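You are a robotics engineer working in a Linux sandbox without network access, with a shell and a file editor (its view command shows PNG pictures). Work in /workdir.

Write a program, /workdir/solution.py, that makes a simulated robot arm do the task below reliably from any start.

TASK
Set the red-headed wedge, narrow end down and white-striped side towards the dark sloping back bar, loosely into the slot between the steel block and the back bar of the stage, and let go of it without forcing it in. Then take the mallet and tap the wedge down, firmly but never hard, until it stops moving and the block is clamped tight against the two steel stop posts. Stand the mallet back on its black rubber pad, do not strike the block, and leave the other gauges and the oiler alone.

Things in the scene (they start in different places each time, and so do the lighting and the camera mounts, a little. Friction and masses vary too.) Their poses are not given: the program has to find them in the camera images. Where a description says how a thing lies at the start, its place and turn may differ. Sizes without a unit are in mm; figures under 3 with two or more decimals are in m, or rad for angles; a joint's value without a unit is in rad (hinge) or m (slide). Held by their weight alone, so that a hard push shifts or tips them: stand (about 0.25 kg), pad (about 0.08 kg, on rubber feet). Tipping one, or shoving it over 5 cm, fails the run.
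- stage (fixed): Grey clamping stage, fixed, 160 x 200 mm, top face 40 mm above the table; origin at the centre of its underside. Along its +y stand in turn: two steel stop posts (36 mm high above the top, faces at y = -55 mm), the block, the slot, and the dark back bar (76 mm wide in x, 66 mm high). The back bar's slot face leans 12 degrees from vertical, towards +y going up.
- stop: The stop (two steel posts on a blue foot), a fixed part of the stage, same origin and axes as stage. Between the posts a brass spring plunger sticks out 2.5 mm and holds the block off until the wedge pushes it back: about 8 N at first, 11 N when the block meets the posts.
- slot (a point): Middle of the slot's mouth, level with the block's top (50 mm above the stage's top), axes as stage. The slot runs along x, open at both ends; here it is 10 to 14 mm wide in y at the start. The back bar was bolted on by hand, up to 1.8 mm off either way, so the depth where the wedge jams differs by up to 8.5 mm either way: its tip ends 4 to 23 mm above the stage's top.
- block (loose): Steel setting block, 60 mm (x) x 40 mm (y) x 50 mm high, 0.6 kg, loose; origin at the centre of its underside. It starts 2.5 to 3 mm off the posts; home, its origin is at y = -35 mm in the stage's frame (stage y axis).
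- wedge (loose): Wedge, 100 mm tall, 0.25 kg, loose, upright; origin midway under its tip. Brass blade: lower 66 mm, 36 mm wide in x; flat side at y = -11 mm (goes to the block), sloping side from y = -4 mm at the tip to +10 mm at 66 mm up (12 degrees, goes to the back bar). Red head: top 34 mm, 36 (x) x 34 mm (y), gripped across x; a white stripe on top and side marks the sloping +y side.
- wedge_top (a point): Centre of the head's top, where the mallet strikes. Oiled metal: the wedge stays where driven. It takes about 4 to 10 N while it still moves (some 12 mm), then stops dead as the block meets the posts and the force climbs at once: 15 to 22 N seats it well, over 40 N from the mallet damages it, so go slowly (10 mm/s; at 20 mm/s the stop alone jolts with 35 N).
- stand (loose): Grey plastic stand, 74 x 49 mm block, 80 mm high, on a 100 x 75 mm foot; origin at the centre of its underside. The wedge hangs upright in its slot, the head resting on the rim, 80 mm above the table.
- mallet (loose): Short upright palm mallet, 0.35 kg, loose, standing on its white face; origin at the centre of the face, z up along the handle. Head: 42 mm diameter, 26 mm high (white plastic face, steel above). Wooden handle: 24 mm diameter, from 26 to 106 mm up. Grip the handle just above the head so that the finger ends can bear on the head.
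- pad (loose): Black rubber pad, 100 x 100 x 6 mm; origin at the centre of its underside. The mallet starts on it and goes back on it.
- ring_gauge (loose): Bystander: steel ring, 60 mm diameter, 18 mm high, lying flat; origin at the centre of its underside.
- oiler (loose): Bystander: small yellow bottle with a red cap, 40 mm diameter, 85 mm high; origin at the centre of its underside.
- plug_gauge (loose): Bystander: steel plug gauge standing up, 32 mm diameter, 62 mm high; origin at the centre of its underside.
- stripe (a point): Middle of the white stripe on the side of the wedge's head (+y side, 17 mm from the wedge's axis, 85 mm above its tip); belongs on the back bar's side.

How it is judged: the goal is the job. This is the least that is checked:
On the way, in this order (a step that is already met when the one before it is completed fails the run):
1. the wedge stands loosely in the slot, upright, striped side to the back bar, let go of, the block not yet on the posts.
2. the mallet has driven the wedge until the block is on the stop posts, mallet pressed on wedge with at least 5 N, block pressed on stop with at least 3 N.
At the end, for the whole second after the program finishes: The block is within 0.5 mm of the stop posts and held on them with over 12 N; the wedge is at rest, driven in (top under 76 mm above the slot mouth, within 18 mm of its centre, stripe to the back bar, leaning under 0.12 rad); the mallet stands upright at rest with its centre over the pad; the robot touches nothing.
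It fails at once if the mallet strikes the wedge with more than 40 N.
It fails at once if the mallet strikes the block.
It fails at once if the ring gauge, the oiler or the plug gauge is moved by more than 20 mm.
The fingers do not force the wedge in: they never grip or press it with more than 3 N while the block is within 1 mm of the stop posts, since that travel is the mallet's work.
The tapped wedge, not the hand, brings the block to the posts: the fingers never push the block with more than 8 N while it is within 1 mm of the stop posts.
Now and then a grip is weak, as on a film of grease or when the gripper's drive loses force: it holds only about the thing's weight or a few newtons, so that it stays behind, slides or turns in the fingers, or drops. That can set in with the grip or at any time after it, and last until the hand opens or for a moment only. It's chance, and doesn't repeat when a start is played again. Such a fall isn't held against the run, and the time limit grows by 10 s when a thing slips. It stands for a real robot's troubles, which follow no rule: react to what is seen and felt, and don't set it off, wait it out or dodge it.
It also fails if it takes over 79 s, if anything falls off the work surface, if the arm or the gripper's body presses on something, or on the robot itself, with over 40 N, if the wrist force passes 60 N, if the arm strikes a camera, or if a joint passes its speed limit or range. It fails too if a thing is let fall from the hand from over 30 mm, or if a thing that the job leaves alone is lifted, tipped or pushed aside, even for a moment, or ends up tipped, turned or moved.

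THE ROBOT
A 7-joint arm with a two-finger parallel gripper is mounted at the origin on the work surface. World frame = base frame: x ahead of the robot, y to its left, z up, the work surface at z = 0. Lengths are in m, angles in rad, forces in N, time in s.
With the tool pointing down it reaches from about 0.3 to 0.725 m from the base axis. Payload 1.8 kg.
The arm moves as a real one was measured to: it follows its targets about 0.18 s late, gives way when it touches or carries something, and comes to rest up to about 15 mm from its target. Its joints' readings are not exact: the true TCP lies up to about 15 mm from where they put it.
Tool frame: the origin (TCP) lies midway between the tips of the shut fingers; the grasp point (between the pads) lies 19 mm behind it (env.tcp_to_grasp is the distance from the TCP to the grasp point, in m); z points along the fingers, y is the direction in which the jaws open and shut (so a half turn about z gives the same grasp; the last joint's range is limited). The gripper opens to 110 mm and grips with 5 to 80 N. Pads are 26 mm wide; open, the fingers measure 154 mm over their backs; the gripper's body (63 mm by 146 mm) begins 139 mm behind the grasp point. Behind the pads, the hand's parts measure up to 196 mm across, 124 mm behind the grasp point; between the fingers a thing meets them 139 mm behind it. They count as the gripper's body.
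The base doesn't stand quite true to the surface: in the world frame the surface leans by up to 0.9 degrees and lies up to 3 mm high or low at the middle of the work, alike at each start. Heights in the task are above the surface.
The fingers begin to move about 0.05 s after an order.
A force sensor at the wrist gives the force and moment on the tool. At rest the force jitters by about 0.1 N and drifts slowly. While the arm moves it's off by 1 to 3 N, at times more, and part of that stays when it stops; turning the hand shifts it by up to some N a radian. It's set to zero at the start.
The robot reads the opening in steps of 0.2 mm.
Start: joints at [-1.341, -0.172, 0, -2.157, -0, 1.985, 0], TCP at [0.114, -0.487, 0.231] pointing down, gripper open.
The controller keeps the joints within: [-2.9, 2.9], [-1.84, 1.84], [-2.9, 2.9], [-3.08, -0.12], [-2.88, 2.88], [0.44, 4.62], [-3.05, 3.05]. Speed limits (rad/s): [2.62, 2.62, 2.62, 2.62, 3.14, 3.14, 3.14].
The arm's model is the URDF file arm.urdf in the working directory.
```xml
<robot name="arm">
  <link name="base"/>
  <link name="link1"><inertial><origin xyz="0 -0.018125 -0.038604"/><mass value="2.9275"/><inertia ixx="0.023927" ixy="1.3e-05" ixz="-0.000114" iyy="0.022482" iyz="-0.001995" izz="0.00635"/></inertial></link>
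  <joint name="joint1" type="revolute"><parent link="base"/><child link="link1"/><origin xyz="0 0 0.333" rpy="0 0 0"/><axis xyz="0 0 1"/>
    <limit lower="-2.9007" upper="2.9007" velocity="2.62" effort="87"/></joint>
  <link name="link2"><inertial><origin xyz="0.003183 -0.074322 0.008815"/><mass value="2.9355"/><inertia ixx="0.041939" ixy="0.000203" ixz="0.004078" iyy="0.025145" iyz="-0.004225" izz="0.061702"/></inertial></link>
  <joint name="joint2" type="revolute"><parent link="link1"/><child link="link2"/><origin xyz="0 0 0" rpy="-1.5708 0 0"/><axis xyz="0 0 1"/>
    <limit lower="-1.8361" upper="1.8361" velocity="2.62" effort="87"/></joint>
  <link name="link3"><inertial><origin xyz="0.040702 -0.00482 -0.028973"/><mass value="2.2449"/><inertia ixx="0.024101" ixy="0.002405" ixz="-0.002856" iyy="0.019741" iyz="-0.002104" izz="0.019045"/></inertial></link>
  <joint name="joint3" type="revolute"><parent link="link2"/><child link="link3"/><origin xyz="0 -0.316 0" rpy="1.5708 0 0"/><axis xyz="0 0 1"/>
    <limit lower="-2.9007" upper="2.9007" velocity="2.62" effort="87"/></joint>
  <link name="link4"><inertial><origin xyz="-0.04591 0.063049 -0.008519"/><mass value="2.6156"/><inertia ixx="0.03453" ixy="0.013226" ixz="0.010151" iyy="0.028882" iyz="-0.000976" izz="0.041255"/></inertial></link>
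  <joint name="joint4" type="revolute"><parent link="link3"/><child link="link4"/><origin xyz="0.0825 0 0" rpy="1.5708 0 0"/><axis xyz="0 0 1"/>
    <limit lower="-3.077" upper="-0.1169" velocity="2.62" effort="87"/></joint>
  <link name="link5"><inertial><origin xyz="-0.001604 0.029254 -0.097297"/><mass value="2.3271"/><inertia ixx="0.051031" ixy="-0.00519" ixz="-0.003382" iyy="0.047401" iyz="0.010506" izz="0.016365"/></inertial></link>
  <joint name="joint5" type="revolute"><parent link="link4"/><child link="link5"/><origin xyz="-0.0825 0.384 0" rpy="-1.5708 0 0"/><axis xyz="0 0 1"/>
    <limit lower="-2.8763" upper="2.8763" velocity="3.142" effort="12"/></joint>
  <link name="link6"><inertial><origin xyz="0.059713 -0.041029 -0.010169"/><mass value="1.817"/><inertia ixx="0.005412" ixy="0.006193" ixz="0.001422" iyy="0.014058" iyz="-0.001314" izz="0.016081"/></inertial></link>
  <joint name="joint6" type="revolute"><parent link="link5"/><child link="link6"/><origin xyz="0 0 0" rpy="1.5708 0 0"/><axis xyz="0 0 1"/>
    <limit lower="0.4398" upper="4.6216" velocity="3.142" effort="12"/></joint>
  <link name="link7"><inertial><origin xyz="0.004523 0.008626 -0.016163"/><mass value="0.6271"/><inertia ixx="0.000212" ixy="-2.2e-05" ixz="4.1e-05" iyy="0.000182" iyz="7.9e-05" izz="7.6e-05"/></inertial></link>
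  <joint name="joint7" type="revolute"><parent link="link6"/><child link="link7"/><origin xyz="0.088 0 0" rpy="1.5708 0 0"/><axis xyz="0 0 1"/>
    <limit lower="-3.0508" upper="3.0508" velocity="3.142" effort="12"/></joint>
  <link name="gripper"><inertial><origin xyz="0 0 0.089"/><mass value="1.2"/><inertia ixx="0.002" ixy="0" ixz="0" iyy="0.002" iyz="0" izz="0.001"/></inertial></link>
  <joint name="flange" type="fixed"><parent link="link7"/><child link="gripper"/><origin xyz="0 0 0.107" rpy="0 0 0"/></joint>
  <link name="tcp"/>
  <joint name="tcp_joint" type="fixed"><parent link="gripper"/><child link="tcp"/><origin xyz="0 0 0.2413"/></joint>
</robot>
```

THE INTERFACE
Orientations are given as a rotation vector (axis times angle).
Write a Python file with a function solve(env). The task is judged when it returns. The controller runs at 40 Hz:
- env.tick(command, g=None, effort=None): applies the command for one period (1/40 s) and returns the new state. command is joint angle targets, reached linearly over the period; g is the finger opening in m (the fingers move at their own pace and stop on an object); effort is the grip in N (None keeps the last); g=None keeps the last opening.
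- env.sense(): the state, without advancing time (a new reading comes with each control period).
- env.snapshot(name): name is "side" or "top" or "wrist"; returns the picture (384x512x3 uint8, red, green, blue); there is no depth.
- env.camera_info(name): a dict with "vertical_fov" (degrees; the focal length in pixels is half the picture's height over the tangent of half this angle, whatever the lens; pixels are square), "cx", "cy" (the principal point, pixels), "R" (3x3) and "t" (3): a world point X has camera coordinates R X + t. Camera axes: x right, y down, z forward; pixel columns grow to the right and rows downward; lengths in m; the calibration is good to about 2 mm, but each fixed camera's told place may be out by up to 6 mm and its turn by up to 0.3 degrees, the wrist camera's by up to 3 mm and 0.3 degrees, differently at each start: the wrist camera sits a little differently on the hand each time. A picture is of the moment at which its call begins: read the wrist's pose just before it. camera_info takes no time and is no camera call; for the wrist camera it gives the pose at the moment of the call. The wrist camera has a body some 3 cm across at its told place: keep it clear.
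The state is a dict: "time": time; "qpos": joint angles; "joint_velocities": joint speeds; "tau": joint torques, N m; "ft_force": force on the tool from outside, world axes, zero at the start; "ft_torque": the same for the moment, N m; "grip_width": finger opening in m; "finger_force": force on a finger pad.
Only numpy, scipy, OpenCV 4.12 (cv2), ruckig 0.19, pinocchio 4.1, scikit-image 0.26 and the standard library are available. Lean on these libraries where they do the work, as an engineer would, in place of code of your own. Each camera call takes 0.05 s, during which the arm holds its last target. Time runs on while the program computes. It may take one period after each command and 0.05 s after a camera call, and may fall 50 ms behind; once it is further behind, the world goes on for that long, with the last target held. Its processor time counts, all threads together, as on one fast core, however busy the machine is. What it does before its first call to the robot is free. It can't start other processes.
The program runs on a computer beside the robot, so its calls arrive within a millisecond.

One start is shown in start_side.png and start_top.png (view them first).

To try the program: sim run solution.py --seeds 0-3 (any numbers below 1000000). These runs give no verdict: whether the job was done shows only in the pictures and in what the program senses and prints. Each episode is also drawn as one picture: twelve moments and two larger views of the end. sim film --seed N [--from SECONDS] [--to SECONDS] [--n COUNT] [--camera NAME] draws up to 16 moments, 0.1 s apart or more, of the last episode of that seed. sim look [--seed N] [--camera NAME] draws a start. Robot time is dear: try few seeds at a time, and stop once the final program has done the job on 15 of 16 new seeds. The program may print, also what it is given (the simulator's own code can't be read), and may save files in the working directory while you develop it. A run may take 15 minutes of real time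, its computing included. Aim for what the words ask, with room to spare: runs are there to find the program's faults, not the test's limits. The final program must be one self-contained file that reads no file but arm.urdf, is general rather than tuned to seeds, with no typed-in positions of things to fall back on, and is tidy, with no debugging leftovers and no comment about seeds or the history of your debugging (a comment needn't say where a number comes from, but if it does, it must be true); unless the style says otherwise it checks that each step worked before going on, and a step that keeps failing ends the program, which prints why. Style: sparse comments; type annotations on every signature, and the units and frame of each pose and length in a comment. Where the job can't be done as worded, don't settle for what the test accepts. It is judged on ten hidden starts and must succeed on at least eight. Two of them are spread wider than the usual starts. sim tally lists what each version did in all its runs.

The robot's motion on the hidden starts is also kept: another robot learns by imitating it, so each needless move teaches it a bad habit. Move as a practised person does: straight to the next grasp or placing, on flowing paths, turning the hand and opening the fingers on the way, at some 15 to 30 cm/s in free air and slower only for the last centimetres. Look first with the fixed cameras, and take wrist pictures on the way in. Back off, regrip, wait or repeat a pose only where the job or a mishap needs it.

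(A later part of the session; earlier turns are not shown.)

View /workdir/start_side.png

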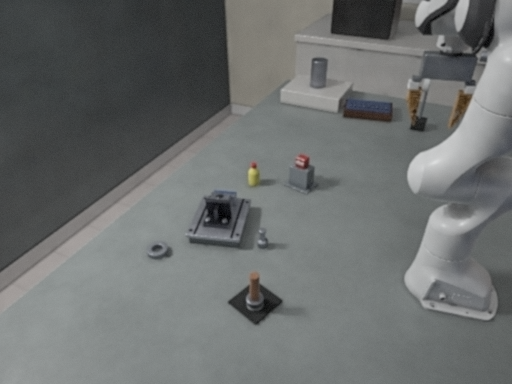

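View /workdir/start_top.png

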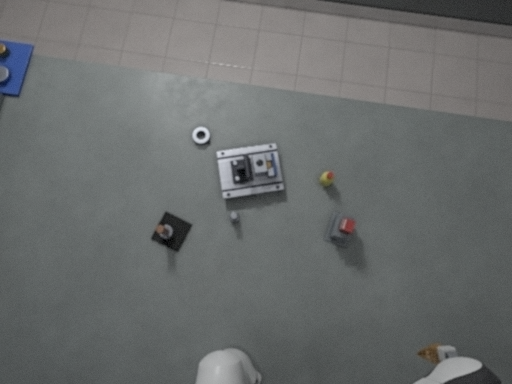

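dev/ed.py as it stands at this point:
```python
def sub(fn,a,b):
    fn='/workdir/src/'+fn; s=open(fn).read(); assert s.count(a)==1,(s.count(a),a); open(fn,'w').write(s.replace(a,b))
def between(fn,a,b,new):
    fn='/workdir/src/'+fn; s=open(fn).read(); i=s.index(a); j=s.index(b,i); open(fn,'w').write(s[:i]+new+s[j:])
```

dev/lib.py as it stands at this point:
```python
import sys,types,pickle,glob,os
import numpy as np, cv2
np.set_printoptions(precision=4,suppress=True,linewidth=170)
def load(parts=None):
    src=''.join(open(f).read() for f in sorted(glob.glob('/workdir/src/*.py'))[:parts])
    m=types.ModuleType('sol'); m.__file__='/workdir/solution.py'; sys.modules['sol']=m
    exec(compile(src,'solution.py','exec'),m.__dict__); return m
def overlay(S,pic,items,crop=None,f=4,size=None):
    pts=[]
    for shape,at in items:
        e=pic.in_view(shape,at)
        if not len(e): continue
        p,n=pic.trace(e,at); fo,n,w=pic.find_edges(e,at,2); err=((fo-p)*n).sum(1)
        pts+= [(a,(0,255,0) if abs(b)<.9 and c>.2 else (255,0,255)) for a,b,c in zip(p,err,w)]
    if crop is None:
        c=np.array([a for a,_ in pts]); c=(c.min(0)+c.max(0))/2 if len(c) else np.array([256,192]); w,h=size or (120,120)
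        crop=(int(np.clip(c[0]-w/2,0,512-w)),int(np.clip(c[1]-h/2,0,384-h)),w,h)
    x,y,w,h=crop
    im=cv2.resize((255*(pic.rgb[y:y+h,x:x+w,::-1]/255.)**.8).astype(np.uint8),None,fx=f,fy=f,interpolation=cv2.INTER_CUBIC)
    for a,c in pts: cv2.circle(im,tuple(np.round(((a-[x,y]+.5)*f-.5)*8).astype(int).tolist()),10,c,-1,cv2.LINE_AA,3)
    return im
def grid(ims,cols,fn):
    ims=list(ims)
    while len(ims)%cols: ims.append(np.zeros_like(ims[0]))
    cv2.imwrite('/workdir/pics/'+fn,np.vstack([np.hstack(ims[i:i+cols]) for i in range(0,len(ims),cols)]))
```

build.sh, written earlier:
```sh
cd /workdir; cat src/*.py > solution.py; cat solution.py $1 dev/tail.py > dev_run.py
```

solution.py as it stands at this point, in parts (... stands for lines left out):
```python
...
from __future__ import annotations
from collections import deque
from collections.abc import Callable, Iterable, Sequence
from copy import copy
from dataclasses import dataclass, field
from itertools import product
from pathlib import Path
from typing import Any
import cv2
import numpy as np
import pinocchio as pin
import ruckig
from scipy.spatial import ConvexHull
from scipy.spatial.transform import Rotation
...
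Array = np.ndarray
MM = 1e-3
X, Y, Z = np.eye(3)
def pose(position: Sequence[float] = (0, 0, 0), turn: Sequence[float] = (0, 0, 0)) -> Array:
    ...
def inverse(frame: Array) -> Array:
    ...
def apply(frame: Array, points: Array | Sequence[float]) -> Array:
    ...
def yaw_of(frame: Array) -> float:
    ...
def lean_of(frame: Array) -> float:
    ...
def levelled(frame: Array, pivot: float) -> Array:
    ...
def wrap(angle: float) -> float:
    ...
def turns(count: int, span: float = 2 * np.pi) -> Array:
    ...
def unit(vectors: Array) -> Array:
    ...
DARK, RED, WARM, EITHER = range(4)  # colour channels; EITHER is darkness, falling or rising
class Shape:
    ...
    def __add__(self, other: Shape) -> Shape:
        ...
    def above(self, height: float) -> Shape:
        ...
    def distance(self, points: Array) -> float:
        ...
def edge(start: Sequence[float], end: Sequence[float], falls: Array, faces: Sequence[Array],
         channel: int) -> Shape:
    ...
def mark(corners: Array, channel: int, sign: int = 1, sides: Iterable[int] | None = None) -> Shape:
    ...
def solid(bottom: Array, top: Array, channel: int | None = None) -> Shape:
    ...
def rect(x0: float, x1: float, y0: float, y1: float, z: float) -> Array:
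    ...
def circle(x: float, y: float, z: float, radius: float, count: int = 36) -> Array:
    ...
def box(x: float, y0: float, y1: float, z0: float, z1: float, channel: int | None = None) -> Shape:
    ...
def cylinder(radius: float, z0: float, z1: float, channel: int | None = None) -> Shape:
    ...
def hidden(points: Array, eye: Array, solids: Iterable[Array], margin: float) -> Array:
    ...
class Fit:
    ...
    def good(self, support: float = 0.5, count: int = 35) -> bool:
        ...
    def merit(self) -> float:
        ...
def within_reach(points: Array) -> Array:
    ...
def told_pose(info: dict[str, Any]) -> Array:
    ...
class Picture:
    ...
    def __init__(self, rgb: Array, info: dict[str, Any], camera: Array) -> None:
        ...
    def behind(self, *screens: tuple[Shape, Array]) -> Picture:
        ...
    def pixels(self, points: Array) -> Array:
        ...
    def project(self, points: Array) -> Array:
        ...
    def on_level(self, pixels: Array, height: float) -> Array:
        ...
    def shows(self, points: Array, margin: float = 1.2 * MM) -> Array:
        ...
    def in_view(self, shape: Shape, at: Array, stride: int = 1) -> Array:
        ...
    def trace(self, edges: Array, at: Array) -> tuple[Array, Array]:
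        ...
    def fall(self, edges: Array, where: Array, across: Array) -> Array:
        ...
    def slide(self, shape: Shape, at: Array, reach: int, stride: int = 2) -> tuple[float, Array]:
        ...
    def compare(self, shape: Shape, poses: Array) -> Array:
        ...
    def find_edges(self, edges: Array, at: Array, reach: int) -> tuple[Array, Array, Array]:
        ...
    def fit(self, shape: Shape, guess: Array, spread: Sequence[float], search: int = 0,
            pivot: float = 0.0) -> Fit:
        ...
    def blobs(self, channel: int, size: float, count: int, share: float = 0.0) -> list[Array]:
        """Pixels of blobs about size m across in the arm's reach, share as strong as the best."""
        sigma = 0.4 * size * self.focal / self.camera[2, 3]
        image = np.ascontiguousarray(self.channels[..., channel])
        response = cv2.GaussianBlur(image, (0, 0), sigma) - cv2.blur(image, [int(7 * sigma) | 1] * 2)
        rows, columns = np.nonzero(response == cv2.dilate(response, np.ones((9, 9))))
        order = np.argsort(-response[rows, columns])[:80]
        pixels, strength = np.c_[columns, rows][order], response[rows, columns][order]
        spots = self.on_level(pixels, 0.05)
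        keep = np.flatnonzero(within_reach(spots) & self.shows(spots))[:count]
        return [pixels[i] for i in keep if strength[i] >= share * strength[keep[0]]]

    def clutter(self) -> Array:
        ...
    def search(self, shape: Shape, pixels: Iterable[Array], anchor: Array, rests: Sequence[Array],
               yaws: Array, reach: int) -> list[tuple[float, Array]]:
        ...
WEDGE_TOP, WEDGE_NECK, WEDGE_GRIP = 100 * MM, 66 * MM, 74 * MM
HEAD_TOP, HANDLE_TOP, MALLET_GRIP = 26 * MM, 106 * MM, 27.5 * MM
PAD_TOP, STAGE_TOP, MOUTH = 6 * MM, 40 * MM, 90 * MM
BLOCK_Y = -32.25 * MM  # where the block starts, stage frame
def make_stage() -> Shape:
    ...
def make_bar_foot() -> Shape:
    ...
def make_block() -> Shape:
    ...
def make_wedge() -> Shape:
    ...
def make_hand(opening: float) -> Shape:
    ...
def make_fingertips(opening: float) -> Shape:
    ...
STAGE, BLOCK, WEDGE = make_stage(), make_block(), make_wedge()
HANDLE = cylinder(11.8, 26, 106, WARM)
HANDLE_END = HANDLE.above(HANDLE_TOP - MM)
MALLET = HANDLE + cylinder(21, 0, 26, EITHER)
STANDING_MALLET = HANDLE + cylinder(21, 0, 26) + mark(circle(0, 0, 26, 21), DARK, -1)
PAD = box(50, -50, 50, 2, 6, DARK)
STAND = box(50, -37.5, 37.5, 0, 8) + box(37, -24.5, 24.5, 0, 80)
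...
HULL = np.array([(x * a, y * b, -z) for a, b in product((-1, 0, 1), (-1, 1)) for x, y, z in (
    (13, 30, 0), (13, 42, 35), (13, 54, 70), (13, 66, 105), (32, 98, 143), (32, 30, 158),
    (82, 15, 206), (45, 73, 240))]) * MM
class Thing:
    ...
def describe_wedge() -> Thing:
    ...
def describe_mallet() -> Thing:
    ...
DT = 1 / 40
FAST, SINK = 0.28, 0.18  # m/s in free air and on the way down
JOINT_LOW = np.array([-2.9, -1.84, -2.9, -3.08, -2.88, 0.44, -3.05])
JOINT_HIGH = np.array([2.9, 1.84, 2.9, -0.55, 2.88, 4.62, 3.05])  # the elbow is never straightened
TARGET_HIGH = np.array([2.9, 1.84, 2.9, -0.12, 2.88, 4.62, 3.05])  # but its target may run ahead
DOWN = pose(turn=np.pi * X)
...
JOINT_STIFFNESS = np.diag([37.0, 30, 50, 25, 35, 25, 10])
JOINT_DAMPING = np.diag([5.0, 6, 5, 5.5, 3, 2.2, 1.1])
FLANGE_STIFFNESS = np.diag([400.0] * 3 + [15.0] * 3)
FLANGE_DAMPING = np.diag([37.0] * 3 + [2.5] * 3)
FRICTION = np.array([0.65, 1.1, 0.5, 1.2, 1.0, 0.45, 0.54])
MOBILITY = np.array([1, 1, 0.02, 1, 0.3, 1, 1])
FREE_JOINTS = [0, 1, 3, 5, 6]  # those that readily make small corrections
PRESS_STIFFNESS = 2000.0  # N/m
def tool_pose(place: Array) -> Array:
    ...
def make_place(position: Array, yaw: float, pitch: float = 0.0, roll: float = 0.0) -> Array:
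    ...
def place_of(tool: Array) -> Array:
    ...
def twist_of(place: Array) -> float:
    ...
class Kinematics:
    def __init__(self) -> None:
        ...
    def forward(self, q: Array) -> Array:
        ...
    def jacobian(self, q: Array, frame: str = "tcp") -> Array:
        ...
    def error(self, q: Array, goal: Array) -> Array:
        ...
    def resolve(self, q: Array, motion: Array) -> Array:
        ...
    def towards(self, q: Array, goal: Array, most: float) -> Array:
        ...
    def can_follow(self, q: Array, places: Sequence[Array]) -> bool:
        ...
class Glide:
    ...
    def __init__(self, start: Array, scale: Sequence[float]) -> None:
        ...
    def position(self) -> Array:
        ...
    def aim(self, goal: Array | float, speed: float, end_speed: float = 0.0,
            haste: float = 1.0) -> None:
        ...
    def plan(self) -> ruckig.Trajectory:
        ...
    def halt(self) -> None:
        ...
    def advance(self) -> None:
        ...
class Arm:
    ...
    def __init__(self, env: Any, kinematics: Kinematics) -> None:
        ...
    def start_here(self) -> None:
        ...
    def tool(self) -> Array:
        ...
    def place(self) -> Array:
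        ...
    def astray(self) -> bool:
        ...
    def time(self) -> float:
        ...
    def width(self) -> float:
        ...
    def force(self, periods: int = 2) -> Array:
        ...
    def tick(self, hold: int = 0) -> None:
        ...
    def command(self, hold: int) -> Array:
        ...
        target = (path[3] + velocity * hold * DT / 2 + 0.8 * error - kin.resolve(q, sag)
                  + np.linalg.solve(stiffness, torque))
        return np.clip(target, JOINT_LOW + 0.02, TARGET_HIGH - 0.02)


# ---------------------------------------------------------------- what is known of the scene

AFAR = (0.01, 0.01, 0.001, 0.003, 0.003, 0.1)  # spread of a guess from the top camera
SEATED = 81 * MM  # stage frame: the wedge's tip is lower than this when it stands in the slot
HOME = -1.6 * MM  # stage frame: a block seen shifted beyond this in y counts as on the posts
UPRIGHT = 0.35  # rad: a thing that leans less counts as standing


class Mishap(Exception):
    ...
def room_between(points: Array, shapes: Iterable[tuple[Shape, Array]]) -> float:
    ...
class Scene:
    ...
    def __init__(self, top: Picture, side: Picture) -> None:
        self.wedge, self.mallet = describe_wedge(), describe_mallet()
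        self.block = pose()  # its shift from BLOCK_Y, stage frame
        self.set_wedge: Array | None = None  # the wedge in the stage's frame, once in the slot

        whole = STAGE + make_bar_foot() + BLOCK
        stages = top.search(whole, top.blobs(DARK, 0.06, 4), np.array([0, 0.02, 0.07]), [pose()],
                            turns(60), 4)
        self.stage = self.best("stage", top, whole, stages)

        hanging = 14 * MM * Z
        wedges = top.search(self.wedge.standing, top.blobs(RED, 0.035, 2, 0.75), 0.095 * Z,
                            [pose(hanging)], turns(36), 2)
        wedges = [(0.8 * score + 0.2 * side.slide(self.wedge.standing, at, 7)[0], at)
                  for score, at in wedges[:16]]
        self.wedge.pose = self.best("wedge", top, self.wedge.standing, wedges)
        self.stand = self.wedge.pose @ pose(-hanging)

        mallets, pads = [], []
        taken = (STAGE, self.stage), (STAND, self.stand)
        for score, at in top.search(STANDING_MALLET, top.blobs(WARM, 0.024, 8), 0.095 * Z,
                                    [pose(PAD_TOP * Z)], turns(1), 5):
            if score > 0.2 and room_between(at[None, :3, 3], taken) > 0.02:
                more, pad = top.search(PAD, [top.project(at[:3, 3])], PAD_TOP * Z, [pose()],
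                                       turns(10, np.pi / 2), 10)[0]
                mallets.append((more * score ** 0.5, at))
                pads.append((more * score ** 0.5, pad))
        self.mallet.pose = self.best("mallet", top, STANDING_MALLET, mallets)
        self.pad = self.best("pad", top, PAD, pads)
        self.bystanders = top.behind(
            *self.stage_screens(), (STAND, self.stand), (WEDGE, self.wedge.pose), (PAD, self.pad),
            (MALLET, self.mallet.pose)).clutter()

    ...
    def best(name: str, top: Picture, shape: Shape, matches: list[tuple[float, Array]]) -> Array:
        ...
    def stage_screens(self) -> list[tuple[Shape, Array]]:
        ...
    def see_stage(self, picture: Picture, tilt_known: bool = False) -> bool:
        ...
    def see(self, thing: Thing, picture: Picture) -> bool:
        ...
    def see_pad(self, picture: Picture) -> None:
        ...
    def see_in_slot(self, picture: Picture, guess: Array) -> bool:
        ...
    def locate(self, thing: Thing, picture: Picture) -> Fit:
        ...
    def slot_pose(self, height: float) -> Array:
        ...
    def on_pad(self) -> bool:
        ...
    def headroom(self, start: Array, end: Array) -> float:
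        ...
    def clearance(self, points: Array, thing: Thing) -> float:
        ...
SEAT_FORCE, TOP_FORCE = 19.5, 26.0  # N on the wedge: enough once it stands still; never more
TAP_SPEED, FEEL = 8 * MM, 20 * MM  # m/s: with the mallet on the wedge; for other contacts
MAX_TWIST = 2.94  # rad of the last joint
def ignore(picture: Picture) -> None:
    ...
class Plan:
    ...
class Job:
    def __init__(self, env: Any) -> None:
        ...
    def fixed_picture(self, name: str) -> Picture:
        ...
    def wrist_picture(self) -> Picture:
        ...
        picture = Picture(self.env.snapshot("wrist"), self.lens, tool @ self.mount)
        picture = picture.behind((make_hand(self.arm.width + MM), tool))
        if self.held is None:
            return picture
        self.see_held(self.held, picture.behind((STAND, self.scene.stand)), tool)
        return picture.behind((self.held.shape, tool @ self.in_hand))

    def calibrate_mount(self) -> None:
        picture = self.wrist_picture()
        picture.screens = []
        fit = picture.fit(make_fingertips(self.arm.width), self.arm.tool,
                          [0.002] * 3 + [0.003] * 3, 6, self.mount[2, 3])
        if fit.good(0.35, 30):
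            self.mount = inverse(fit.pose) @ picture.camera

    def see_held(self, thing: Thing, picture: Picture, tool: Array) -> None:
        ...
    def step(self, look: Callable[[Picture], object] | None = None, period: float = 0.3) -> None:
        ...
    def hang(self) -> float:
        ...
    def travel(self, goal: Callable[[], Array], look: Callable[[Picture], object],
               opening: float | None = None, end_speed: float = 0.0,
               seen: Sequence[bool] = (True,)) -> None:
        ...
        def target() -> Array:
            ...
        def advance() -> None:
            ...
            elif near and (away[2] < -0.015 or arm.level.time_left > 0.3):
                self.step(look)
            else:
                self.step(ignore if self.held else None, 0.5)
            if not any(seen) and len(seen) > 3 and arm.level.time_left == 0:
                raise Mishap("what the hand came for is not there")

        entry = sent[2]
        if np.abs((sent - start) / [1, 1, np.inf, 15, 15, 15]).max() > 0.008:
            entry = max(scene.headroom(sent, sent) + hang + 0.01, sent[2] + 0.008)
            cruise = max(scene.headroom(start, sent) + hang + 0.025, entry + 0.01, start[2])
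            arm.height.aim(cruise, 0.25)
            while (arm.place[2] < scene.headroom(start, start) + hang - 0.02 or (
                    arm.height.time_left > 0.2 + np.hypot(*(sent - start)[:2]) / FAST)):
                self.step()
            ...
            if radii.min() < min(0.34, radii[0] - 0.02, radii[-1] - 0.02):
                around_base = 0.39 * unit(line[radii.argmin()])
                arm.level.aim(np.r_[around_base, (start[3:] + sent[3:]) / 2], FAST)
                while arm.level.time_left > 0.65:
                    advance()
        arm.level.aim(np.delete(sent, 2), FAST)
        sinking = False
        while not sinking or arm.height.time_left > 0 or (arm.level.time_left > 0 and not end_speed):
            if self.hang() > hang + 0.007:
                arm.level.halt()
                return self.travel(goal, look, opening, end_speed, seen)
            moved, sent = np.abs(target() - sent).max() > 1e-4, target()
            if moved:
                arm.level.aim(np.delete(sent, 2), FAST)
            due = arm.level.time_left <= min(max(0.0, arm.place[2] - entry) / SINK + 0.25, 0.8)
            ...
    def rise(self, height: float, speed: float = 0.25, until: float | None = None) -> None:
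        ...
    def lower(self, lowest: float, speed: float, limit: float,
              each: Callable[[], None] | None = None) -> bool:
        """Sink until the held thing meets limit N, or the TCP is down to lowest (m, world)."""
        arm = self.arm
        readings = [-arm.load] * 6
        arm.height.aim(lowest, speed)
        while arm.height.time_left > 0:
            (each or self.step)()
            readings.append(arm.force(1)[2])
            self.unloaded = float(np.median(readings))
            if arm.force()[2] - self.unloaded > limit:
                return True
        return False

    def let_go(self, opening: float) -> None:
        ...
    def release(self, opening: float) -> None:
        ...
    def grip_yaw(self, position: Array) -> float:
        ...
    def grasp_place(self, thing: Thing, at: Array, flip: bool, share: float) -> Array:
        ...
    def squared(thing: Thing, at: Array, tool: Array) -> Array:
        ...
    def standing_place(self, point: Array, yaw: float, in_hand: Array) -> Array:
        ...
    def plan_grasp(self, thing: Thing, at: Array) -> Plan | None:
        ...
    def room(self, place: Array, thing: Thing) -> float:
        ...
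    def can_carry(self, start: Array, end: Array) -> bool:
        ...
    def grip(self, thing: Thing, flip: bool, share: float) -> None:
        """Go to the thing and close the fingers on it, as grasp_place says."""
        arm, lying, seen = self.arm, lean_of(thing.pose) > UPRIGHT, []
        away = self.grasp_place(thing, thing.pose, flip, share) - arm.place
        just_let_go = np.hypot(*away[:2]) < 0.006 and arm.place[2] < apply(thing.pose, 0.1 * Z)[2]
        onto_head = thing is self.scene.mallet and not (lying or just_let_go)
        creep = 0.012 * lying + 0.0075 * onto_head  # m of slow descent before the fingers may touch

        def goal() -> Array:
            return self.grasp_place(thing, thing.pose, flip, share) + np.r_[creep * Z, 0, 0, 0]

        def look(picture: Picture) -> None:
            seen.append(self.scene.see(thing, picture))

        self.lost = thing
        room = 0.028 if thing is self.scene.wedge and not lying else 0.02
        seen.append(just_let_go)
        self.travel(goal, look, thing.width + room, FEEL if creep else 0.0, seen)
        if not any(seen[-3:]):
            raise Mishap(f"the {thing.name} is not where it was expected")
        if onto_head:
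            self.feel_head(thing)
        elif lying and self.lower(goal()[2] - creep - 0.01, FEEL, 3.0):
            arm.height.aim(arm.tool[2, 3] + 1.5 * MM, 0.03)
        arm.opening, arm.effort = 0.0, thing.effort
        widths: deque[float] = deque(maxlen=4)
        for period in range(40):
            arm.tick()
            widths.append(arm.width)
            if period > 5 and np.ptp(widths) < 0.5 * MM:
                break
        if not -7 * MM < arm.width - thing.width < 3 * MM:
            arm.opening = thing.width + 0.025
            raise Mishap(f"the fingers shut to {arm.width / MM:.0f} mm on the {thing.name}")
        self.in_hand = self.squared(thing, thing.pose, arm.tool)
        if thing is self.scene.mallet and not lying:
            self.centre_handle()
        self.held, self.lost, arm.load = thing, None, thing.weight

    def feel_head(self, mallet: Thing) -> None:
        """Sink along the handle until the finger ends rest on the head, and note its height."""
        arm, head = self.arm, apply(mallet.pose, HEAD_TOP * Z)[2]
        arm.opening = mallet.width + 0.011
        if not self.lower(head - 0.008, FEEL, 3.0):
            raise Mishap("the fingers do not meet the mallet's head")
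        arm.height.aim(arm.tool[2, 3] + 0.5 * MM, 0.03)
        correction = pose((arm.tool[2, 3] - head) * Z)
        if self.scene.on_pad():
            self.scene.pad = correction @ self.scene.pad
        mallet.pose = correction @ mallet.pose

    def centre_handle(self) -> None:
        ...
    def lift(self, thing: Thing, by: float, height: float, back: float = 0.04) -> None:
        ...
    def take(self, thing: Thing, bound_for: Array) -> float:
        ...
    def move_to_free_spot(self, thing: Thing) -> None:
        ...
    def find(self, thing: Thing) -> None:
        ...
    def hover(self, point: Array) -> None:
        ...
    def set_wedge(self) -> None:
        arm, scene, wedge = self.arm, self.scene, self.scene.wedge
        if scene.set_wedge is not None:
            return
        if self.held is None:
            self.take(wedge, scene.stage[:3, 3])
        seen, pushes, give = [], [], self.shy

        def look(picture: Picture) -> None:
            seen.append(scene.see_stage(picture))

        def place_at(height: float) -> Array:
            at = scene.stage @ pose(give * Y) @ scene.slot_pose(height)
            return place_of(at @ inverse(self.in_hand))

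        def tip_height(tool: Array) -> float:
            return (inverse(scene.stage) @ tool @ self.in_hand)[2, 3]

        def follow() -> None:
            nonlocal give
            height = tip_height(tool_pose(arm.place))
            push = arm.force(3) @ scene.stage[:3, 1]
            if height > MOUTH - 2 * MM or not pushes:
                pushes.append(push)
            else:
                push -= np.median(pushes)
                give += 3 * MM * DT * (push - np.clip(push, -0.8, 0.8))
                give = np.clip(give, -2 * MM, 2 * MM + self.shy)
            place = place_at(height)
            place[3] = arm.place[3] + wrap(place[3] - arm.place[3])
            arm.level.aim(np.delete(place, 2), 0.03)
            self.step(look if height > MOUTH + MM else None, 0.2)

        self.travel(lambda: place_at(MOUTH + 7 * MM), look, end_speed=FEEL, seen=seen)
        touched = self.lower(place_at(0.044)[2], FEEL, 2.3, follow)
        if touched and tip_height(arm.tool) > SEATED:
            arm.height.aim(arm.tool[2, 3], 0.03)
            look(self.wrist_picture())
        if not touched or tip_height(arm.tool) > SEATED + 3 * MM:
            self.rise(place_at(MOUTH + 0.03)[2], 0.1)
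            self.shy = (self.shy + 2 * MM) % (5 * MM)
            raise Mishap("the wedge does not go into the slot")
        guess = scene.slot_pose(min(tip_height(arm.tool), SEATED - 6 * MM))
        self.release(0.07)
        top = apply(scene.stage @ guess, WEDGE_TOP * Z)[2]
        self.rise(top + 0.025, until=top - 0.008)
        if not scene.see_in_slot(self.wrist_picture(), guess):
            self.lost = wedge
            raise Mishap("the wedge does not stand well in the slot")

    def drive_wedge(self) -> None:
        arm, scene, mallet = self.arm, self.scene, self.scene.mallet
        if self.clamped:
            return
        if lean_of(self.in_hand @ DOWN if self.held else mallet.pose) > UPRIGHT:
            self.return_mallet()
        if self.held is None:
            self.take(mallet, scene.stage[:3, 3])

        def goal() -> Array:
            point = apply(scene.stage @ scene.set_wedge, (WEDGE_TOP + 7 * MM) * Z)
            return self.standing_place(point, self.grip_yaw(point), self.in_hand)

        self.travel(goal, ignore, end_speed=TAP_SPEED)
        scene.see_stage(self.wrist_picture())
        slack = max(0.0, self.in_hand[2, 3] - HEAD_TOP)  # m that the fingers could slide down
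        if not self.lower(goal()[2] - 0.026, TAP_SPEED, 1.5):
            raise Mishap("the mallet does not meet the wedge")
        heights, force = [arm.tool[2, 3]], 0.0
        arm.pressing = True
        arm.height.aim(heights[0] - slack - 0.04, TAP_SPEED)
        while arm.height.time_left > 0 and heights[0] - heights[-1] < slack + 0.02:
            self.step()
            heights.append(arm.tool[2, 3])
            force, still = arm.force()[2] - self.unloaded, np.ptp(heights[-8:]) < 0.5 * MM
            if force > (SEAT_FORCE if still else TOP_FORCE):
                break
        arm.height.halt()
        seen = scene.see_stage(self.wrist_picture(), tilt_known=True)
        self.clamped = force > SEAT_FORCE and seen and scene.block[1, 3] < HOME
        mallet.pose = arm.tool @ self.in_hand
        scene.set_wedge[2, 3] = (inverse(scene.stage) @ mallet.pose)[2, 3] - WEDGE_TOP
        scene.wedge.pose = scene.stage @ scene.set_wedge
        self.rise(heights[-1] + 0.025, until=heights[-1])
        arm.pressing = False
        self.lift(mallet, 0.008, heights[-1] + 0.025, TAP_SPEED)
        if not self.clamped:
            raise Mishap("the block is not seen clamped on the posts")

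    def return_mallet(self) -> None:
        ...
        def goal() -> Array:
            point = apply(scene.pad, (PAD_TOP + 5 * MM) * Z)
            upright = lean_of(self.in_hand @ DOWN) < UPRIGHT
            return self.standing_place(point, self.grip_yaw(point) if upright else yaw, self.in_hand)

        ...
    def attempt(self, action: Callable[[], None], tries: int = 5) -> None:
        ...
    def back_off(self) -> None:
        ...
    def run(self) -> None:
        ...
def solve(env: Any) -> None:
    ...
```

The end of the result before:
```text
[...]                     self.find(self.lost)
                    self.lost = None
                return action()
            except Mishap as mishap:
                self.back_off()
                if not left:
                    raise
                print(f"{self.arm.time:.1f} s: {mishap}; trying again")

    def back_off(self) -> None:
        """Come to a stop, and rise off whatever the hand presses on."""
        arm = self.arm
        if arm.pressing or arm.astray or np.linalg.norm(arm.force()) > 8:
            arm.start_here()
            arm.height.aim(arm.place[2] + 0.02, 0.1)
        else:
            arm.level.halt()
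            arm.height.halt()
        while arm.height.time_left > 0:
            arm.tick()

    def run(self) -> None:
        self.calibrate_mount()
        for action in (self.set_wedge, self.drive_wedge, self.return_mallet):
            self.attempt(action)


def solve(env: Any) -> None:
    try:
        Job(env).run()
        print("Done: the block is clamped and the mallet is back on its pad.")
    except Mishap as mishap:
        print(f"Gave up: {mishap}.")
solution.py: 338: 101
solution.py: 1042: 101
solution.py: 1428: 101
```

```bash
cd /workdir/dev && python - <<'E'
from ed import *
f='f_job.py'
sub(f,'''        while not sinking or arm.height.time_left > 0 or (arm.level.time_left > 0 and not end_speed):
''','''        while not sinking or arm.height.time_left > 0 or arm.level.time_left > 0 and not end_speed:
''')
sub(f,'''            upright = lean_of(self.in_hand @ DOWN) < UPRIGHT
            return self.standing_place(point, self.grip_yaw(point) if upright else yaw, self.in_hand)
''','''            tilted = lean_of(self.in_hand @ DOWN) > UPRIGHT
            return self.standing_place(point, yaw if tilted else self.grip_yaw(point), self.in_hand)
''')
sub('b_vision.py','''        response = cv2.GaussianBlur(image, (0, 0), sigma) - cv2.blur(image, [int(7 * sigma) | 1] * 2)
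''','''        surround = cv2.blur(image, [int(7 * sigma) | 1] * 2)
        response = cv2.GaussianBlur(image, (0, 0), sigma) - surround
''')
sub(f,'''        arm, lying, seen = self.arm, lean_of(thing.pose) > UPRIGHT, []
''','''        arm, lying = self.arm, lean_of(thing.pose) > UPRIGHT
''')
sub(f,'''        seen.append(just_let_go)
''','')
sub(f,'''before the fingers may touch
''','''before the fingers may touch
        seen = [just_let_go]
''')
sub(f,'''        seen, pushes, give = [], [], self.shy
''','''        seen, pushes = [], []
        give = self.shy  # m, stage's y: how far the wedge yields to the slot's sides
''')
sub(f,'''        def place_at(height: float) -> Array:
''','''        def place_at(height: float) -> Array:
            """The place that holds the wedge's tip at height m in the stage's frame."""
''')
sub(f,'''        def tip_height(tool: Array) -> float:
''','''        def tip_height(tool: Array) -> float:
            """Height of the wedge's tip (m, stage frame) with the tool at a world pose."""
''')
sub(f,'''        heights, force = [arm.tool[2, 3]], 0.0
''','''        heights, force = [arm.tool[2, 3]], 0.0  # m, world; N on the wedge
''')
sub(f,'''        """Sink until the held thing meets limit N, or the TCP is down to lowest (m, world)."""
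''','''        """Sink at speed m/s, the TCP down to lowest (m, world); True on meeting limit N first."""
''')
sub(f,'''    def calibrate_mount(self) -> None:
''','''    def calibrate_mount(self) -> None:
        """Correct the wrist camera's pose on the hand from how it sees the fingers."""
''')
sub(f,'''        entry = sent[2]
''','''        entry = sent[2]  # m, world: the TCP's height below which it only goes straight down
''')
sub(f,"AFAR = (0.01, 0.01, 0.001, 0.003, 0.003, 0.1)  # spread of a guess from the top camera","AFAR = (0.01, 0.01, 0.001, 0.003, 0.003, 0.1)  # m and rad: spread of a top-camera guess")
sub(f,"        hanging = 14 * MM * Z\n","        hanging = 14 * MM * Z  # the wedge's tip in the stand's frame\n")
E
cd .. && sh dev/build.sh && awk 'length>100{print FNR": "length}' solution.py; python - <<'E'
import ast,re
s=open('/workdir/solution.py').read(); t=ast.parse(s)
names=set()
for n in ast.walk(t):
    if isinstance(n,(ast.FunctionDef,ast.ClassDef)): names.add(n.name)
    if isinstance(n,ast.FunctionDef):
        if n.returns is None or any(a.annotation is None and a.arg!='self' for a in n.args.args): print('unannotated',n.name)
    if isinstance(n,ast.Name) and isinstance(n.ctx,ast.Store): names.add(n.id)
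    if isinstance(n,ast.Attribute) and isinstance(n.ctx,ast.Store): names.add(n.attr)
    if isinstance(n,ast.alias): names.add(n.asname or n.name)
print([n for n in names if len(re.findall(r'\b'+n+r'\b',s))<2], len(s.splitlines()))
E
for s in 1000 1001 1002 1003; do sim run dev_run.py --seeds $s > dev/out_$s.txt 2>&1 & done; wait; cat dev/out_100[0-3].txt
```

```text
['synchronization', 'target_velocity', '__add__', 'max_velocity', 'max_acceleration', 'annotations', 'target_position', 'max_jerk'] 1480
seed 1000: ran (25.54 s, 0.37 s of it while the program computed)
  peaks (forces smoothed over 0.04 s; joint_speed as a share of its limit): {'wrist_N': 17.73, 'joint_speed': 0.34}
  printed:
    lower 9.22 True went 21.1 base -2.4 in hand [-0.021  -0.0007 74.5518] [ 0.0042  0.0004 -1.    ]
    in slot 9.64 True 0.79 [ 0.2688 -0.4197 75.    ] [ 1.312  -0.8525 73.2844] [ 0.0003 -0.0063  0.0012] block [0.4197 0.07  ]
    lower 12.97 True went 11.2 base 0.1 in hand [-0.021  -0.0007 74.5518] [ 0.0042  0.0004 -1.    ]
    lower 16.97 True went 4.1 base -3.4 in hand [-1.4399 -0.0305 26.1139] [-0.0017 -0.     -1.    ]
    driven 19.89 True block [ 0.5603 -2.4977] tip [ 1.312  -0.8525 63.619 ] peak 20.9
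    lower 23.14 True went 4.0 base -3.4 in hand [-1.4399 -0.0305 26.1139] [-0.0017 -0.     -1.    ]
    Done: the block is clamped and the mallet is back on its pad.
    weak []
    log 224826_11955
seed 1000 drawn, picture: /workdir/pics/film_50_1000.png
1 run
seed 1001: ran (26.33 s, 0.38 s of it while the program computed)
  peaks (forces smoothed over 0.04 s; joint_speed as a share of its limit): {'wrist_N': 17.06, 'joint_speed': 0.28}
  printed:
    lower 7.38 True went 22.8 base -2.2 in hand [ 0.991   0.2097 74.8932] [-0.0072 -0.0003 -1.    ]
    in slot 7.78 True 0.83 [-4.3321 -0.3015 73.6149] [-3.5471 -0.1769 73.4608] [0.0007 0.0021 0.0067] block [-4.2837  0.2311]
    lower 10.66 True went 7.2 base 0.2 in hand [ 0.991   0.2097 74.8932] [-0.0072 -0.0003 -1.    ]
    lower 14.01 True went 2.1 base -3.4 in hand [ 1.9563  0.2927 26.1808] [-0.0029  0.     -1.    ]
      moved in hand 17.68 [ 1.9563  0.2927 26.1808] [ 1.9812  0.3122 33.1808] [-0.0029  0.     -1.    ]
    lower 19.51 True went 9.5 base -3.4 in hand [ 1.9812  0.3122 33.1808] [-0.0029  0.     -1.    ]
    driven 19.61 True block [-4.1372 -2.4276] tip [-3.5471 -0.1769 62.45  ] peak 16.1
    19.7 s: the grip on the mallet was too weak; trying again
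    driven 19.73 True block [-4.1372 -2.4276] tip [-3.5471 -0.1769 62.45  ] peak 6.3
    lower 23.96 True went 6.4 base -3.4 in hand [ 0.7831  0.1669 27.3688] [-0.0036  0.     -1.    ]
    Done: the block is clamped and the mallet is back on its pad.
    weak [(13.93, 27)]
    log 224838_11949
seed 1001 drawn, picture: /workdir/pics/film_49_1001.png
1 run
seed 1002: ran (21.75 s, 0.38 s of it while the program computed)
  peaks (forces smoothed over 0.04 s; joint_speed as a share of its limit): {'wrist_N': 18.16, 'joint_speed': 0.37}
  printed:
    lower 7.40 True went 31.2 base -2.1 in hand [ 1.1862  0.1198 73.4717] [-0.0065  0.001  -1.    ]
    in slot 7.83 True 0.81 [ 4.0286 -0.121  67.6337] [ 4.7913 -0.8734 66.4289] [ 0.0008 -0.0021  0.0002] block [ 3.7551 -0.0144]
    lower 10.35 True went 6.7 base 0.2 in hand [ 1.1862  0.1198 73.4717] [-0.0065  0.001  -1.    ]
    lower 13.82 True went 5.6 base -3.4 in hand [ 2.3947  0.5626 26.1482] [-0.0029  0.     -1.    ]
    driven 16.70 True block [ 3.9418 -2.6925] tip [ 4.7913 -0.8734 57.3445] peak 21.2
    lower 19.35 True went 4.5 base -3.1 in hand [ 2.3947  0.5626 26.1482] [-0.0029  0.     -1.    ]
    Done: the block is clamped and the mallet is back on its pad.
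    weak []
    log 224828_11953
seed 1002 drawn, picture: /workdir/pics/film_51_1002.png
1 run
seed 1003: ran (24.47 s, 0.39 s of it while the program computed)
  peaks (forces smoothed over 0.04 s; joint_speed as a share of its limit): {'wrist_N': 17.13, 'joint_speed': 0.31}
  printed:
    lower 8.22 True went 31.2 base -2.1 in hand [ 1.3444  0.0222 74.8496] [-0.0199  0.0004 -0.9998]
    in slot 8.62 True 0.76 [ 5.6929  0.1185 64.5987] [ 6.2037 -0.0772 63.4892] [-0.0021 -0.0015 -0.0012] block [5.1718 0.5758]
    lower 11.72 True went 3.0 base 0.3 in hand [ 1.3444  0.0222 74.8496] [-0.0199  0.0004 -0.9998]
    lower 15.69 True went 3.1 base -3.4 in hand [ 1.9266 -0.2294 26.1706] [-0.004 -0.    -1.   ]
    driven 18.64 True block [ 5.4081 -2.0925] tip [ 6.2037 -0.0772 56.3706] peak 21.1
    lower 22.07 True went 4.5 base -3.2 in hand [ 1.9266 -0.2294 26.1706] [-0.004 -0.    -1.   ]
    Done: the block is clamped and the mallet is back on its pad.
    weak []
    log 224825_11954
seed 1003 drawn, picture: /workdir/pics/film_52_1003.png
1 run
```

```bash
cd /workdir/dev && python - <<'E'
from ed import *
sub('f_job.py','0.0075 * onto_head  # m of slow descent before the fingers may touch','0.009 * onto_head  # m of slow descent before the fingers may touch')
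sub('f_job.py','self.lower(head - 0.008, FEEL','self.lower(head - 0.01, FEEL')
sub('f_job.py','(WEDGE_TOP + 7 * MM)','(WEDGE_TOP + 8.5 * MM)')
E
cd .. && sh dev/build.sh && for s in 2000 2001 2002 2003; do sim run solution.py --seeds $s > dev/out_$s.txt 2>&1 & done; wait; for s in 2004 2005 2006 2007; do sim run solution.py --seeds $s > dev/out_$s.txt 2>&1 & done; wait; cat dev/out_200[0-7].txt
```

```text
seed 2000: ran (24.97 s, 0.4 s of it while the program computed)
  peaks (forces smoothed over 0.04 s; joint_speed as a share of its limit): {'wrist_N': 17.81, 'joint_speed': 0.28}
  printed:
    Done: the block is clamped and the mallet is back on its pad.
seed 2000 drawn, picture: /workdir/pics/film_53_2000.png
1 run
seed 2001: ran (22.74 s, 0.42 s of it while the program computed)
  peaks (forces smoothed over 0.04 s; joint_speed as a share of its limit): {'wrist_N': 17.77, 'joint_speed': 0.42}
  printed:
    Done: the block is clamped and the mallet is back on its pad.
seed 2001 drawn, picture: /workdir/pics/film_54_2001.png
1 run
seed 2002: ran (24.18 s, 0.38 s of it while the program computed)
  peaks (forces smoothed over 0.04 s; joint_speed as a share of its limit): {'wrist_N': 17.2, 'joint_speed': 0.3}
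  printed:
    Done: the block is clamped and the mallet is back on its pad.
seed 2002 drawn, picture: /workdir/pics/film_55_2002.png
1 run
seed 2003: ran (25.47 s, 0.38 s of it while the program computed)
  peaks (forces smoothed over 0.04 s; joint_speed as a share of its limit): {'wrist_N': 17.35, 'joint_speed': 0.29}
  printed:
    Done: the block is clamped and the mallet is back on its pad.
seed 2003 drawn, picture: /workdir/pics/film_56_2003.png
1 run
seed 2004: ran (24.44 s, 0.39 s of it while the program computed)
  peaks (forces smoothed over 0.04 s; joint_speed as a share of its limit): {'wrist_N': 18.02, 'joint_speed': 0.21}
  printed:
    Done: the block is clamped and the mallet is back on its pad.
seed 2004 drawn, picture: /workdir/pics/film_57_2004.png
1 run
seed 2005: ran (24.0 s, 0.38 s of it while the program computed)
  peaks (forces smoothed over 0.04 s; joint_speed as a share of its limit): {'wrist_N': 17.45, 'joint_speed': 0.35}
  printed:
    Done: the block is clamped and the mallet is back on its pad.
seed 2005 drawn, picture: /workdir/pics/film_58_2005.png
1 run
seed 2006: ran (27.73 s, 0.41 s of it while the program computed)
  peaks (forces smoothed over 0.04 s; joint_speed as a share of its limit): {'wrist_N': 17.42, 'joint_speed': 0.33}
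  printed:
    14.9 s: the grip on the mallet was too weak; trying again
    Done: the block is clamped and the mallet is back on its pad.
seed 2006 drawn, picture: /workdir/pics/film_59_2006.png
1 run
seed 2007: ran (22.47 s, 0.38 s of it while the program computed)
  peaks (forces smoothed over 0.04 s; joint_speed as a share of its limit): {'wrist_N': 17.57, 'joint_speed': 0.27}
  printed:
    Done: the block is clamped and the mallet is back on its pad.
seed 2007 drawn, picture: /workdir/pics/film_60_2007.png
1 run
```

View /workdir/pics/film_59_2006.png

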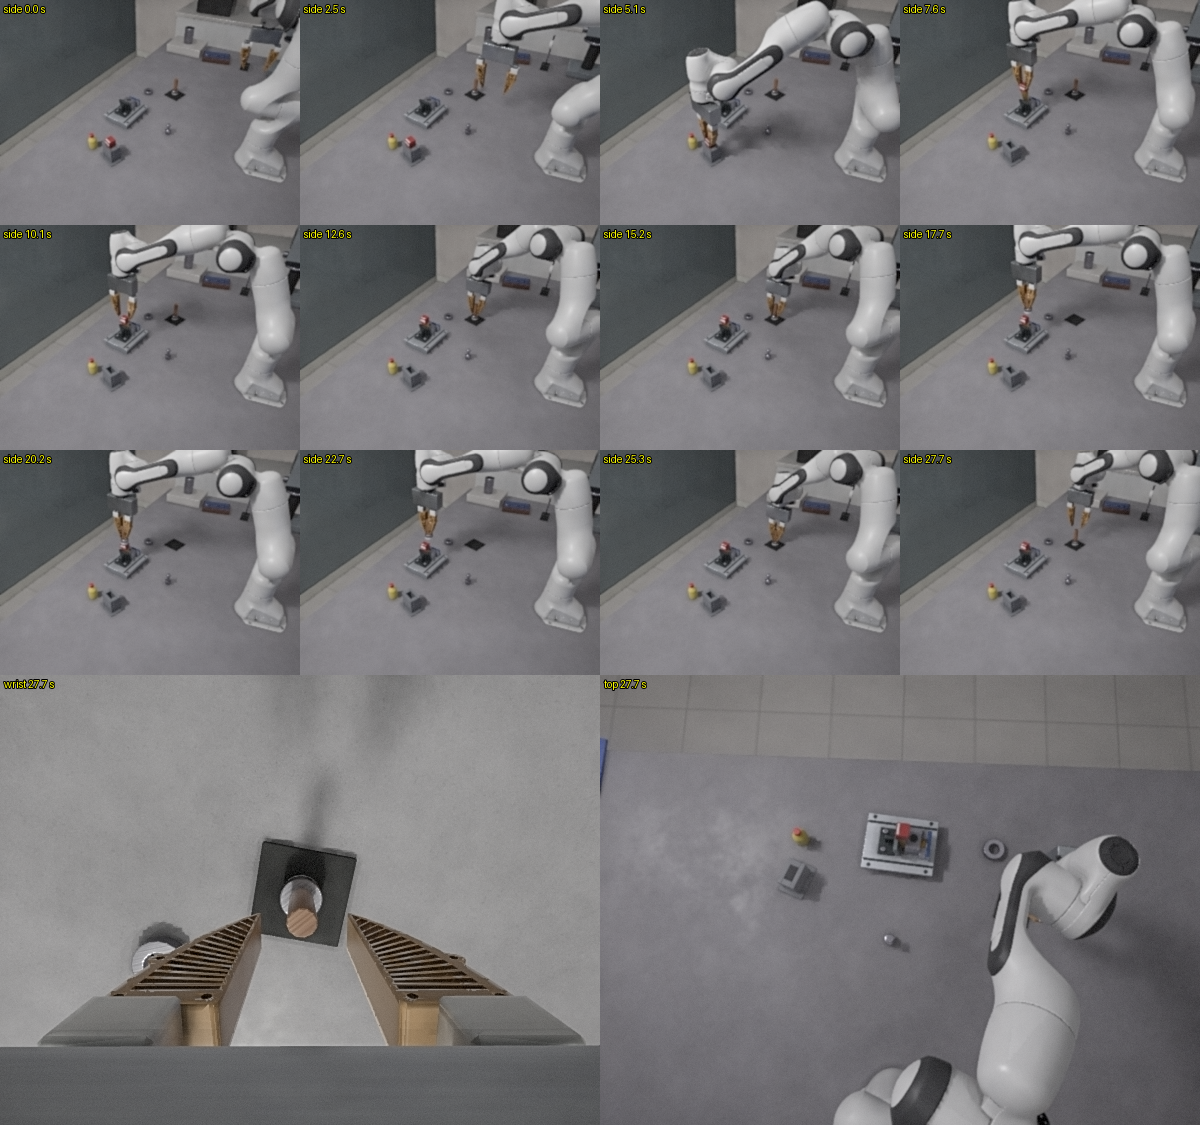

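```bash
cd /workdir && for b in "2008 2009 2010 2011" "2012 2013 2014 2015"; do for s in $b; do sim run solution.py --seeds $s > dev/out_$s.txt 2>&1 & done; wait; done; cat dev/out_200[89].txt dev/out_201[0-5].txt | grep -v '^1 run\|printed:'; sim tally | tail -22; cd dev; python - <<'E'
from lib import *
import glob
ims=[]
for s in range(2000,2016):
    im=cv2.imread(glob.glob(f'/workdir/pics/film_*_{s}.png')[0])
    v=np.hstack([cv2.resize(im[780:1000,190:410],(150,150)),im[760:910,700:1100][:, :]]); cv2.putText(v,str(s),(2,14),0,.5,(0,255,255)); ims.append(v)
grid(ims+[ims[0]*0]*2,3,'b.png')
E
```

View /workdir/pics/b.png

```text
seed 2008: ran (21.92 s, 0.39 s of it while the program computed)
  peaks (forces smoothed over 0.04 s; joint_speed as a share of its limit): {'wrist_N': 18.0, 'joint_speed': 0.36}
    Done: the block is clamped and the mallet is back on its pad.
seed 2008 drawn, picture: /workdir/pics/film_61_2008.png
seed 2009: ran (24.67 s, 0.39 s of it while the program computed)
  peaks (forces smoothed over 0.04 s; joint_speed as a share of its limit): {'wrist_N': 17.35, 'joint_speed': 0.35}
    Done: the block is clamped and the mallet is back on its pad.
seed 2009 drawn, picture: /workdir/pics/film_63_2009.png
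seed 2010: ran (23.59 s, 0.39 s of it while the program computed)
  peaks (forces smoothed over 0.04 s; joint_speed as a share of its limit): {'wrist_N': 17.63, 'joint_speed': 0.38}
    Done: the block is clamped and the mallet is back on its pad.
seed 2010 drawn, picture: /workdir/pics/film_64_2010.png
seed 2011: ran (25.18 s, 0.38 s of it while the program computed)
  peaks (forces smoothed over 0.04 s; joint_speed as a share of its limit): {'wrist_N': 17.89, 'joint_speed': 0.37}
    Done: the block is clamped and the mallet is back on its pad.
seed 2011 drawn, picture: /workdir/pics/film_62_2011.png
seed 2012: ran (24.8 s, 0.38 s of it while the program computed)
  peaks (forces smoothed over 0.04 s; joint_speed as a share of its limit): {'wrist_N': 17.36, 'joint_speed': 0.26}
    Done: the block is clamped and the mallet is back on its pad.
seed 2012 drawn, picture: /workdir/pics/film_67_2012.png
seed 2013: ran (25.4 s, 0.38 s of it while the program computed)
  peaks (forces smoothed over 0.04 s; joint_speed as a share of its limit): {'wrist_N': 17.79, 'joint_speed': 0.29}
    Done: the block is clamped and the mallet is back on its pad.
seed 2013 drawn, picture: /workdir/pics/film_68_2013.png
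seed 2014: ran (26.97 s, 0.38 s of it while the program computed)
  peaks (forces smoothed over 0.04 s; joint_speed as a share of its limit): {'wrist_N': 18.34, 'joint_speed': 0.29}
    Done: the block is clamped and the mallet is back on its pad.
seed 2014 drawn, picture: /workdir/pics/film_66_2014.png
seed 2015: ran (21.42 s, 0.37 s of it while the program computed)
  peaks (forces smoothed over 0.04 s; joint_speed as a share of its limit): {'wrist_N': 17.79, 'joint_speed': 0.25}
    Done: the block is clamped and the mallet is back on its pad.
seed 2015 drawn, picture: /workdir/pics/film_65_2015.png
versions 1-19: 38 runs
version 20, dev/inj_15.py: 1 runs, on seeds 15; peak wrist force 66 N, highest fall 112 mm, largest shift of a thing to be left alone 0 mm
version 21, dev/inj_24.py: 1 runs, on seeds 24; peak wrist force 18 N, highest fall 2 mm, largest shift of a thing to be left alone 0 mm
version 22, dev_run.py: 1 runs, on seeds 60; peak wrist force 17 N, highest fall 0 mm, largest shift of a thing to be left alone 0 mm
version 23, dev/inj_20.py: 1 runs, on seeds 20; peak wrist force 69 N, highest fall 64 mm, largest shift of a thing to be left alone 6 mm
version 24, dev/inj_15.py: 1 runs, on seeds 15; peak wrist force 18 N, highest fall 100 mm, largest shift of a thing to be left alone 0 mm
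version 25, dev/inj_20.py: 1 runs, on seeds 20; peak wrist force 17 N, highest fall 157 mm, largest shift of a thing to be left alone 0 mm
version 26, dev/inj_17.py: 1 runs, on seeds 17; peak wrist force 18 N, highest fall 37 mm, largest shift of a thing to be left alone 0 mm
version 27, dev/inj_21.py: 1 runs, on seeds 21; peak wrist force 18 N, highest fall 3 mm, largest shift of a thing to be left alone 0 mm
version 28, dev/inj_20.py: 1 runs, on seeds 20; peak wrist force 17 N, highest fall 156 mm, largest shift of a thing to be left alone 0 mm
version 29, dev/inj_19.py: 1 runs, on seeds 19; peak wrist force 18 N, highest fall 2 mm, largest shift of a thing to be left alone 0 mm
version 30, dev_run.py: 4 runs, on seeds 1000-1003; peak wrist force 18 N, highest fall 0 mm, largest shift of a thing to be left alone 0 mm
version 31, solution.py as it stands: 16 runs, on seeds 2000-2015; peak wrist force 18 N, highest fall 0 mm, largest shift of a thing to be left alone 0 mm
```

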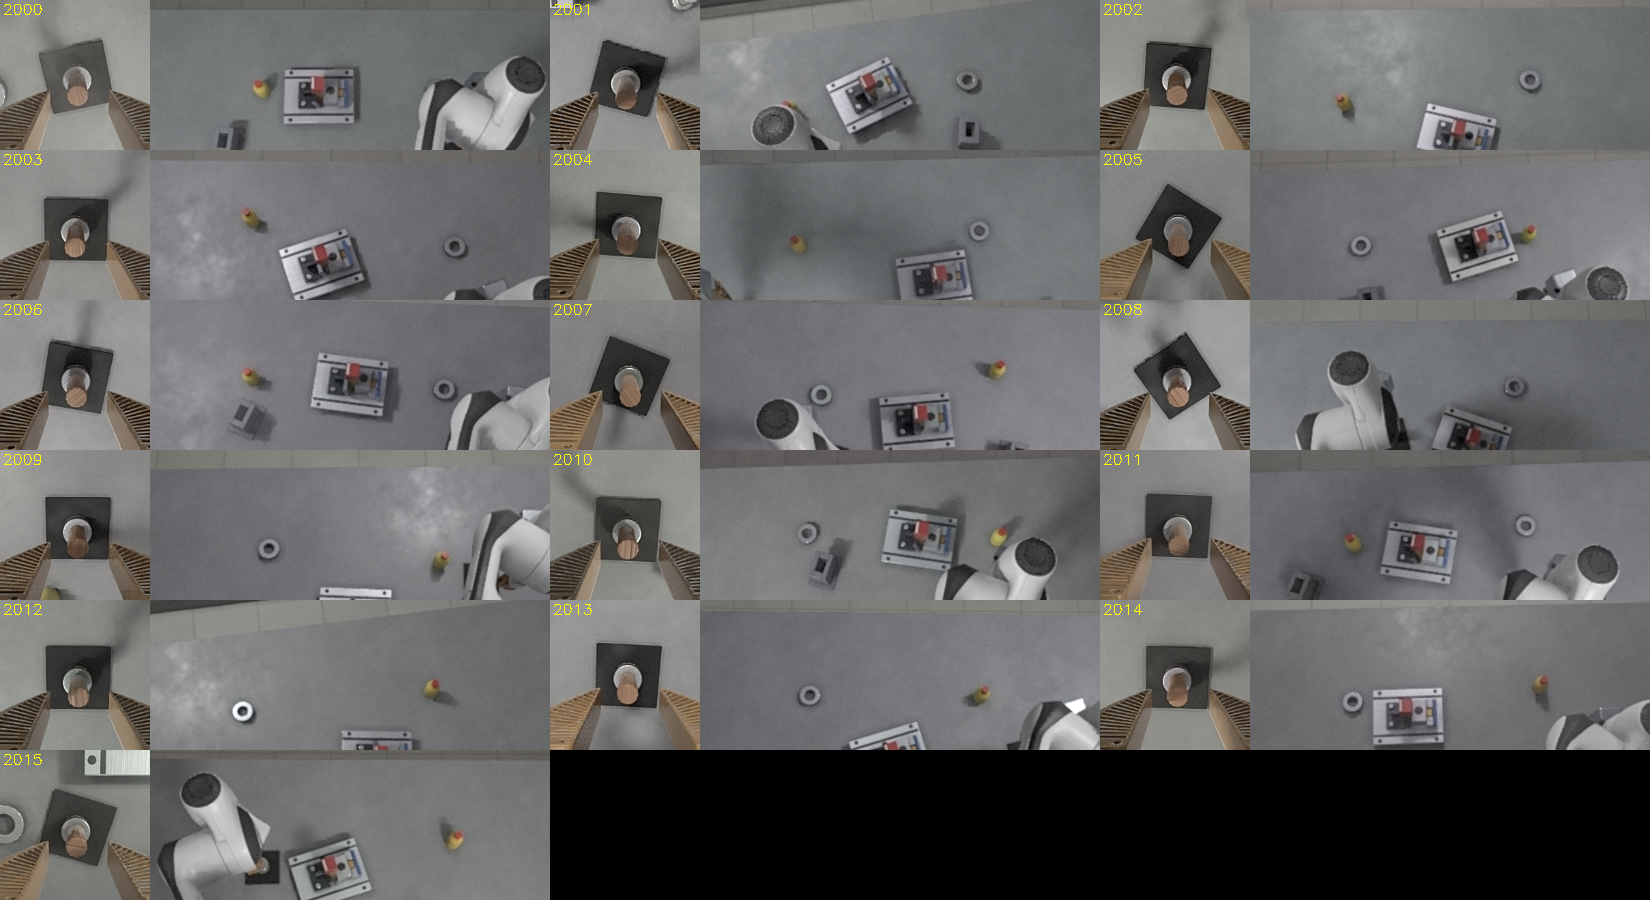

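```bash
cd /workdir && grep -n -i "seed\|debug\|print(\|open(\|pickle\|todo" solution.py; awk 'length>100' solution.py | wc -l; cat src/*.py | cmp - solution.py && echo same; rm -rf data/run_22[0-3]*.pkl
```

```text
1455:                print(f"{self.arm.time:.1f} s: {mishap}; trying again")
1478:        print("Done: the block is clamped and the mallet is back on its pad.")
1480:        print(f"Gave up: {mishap}.")
0
same
```

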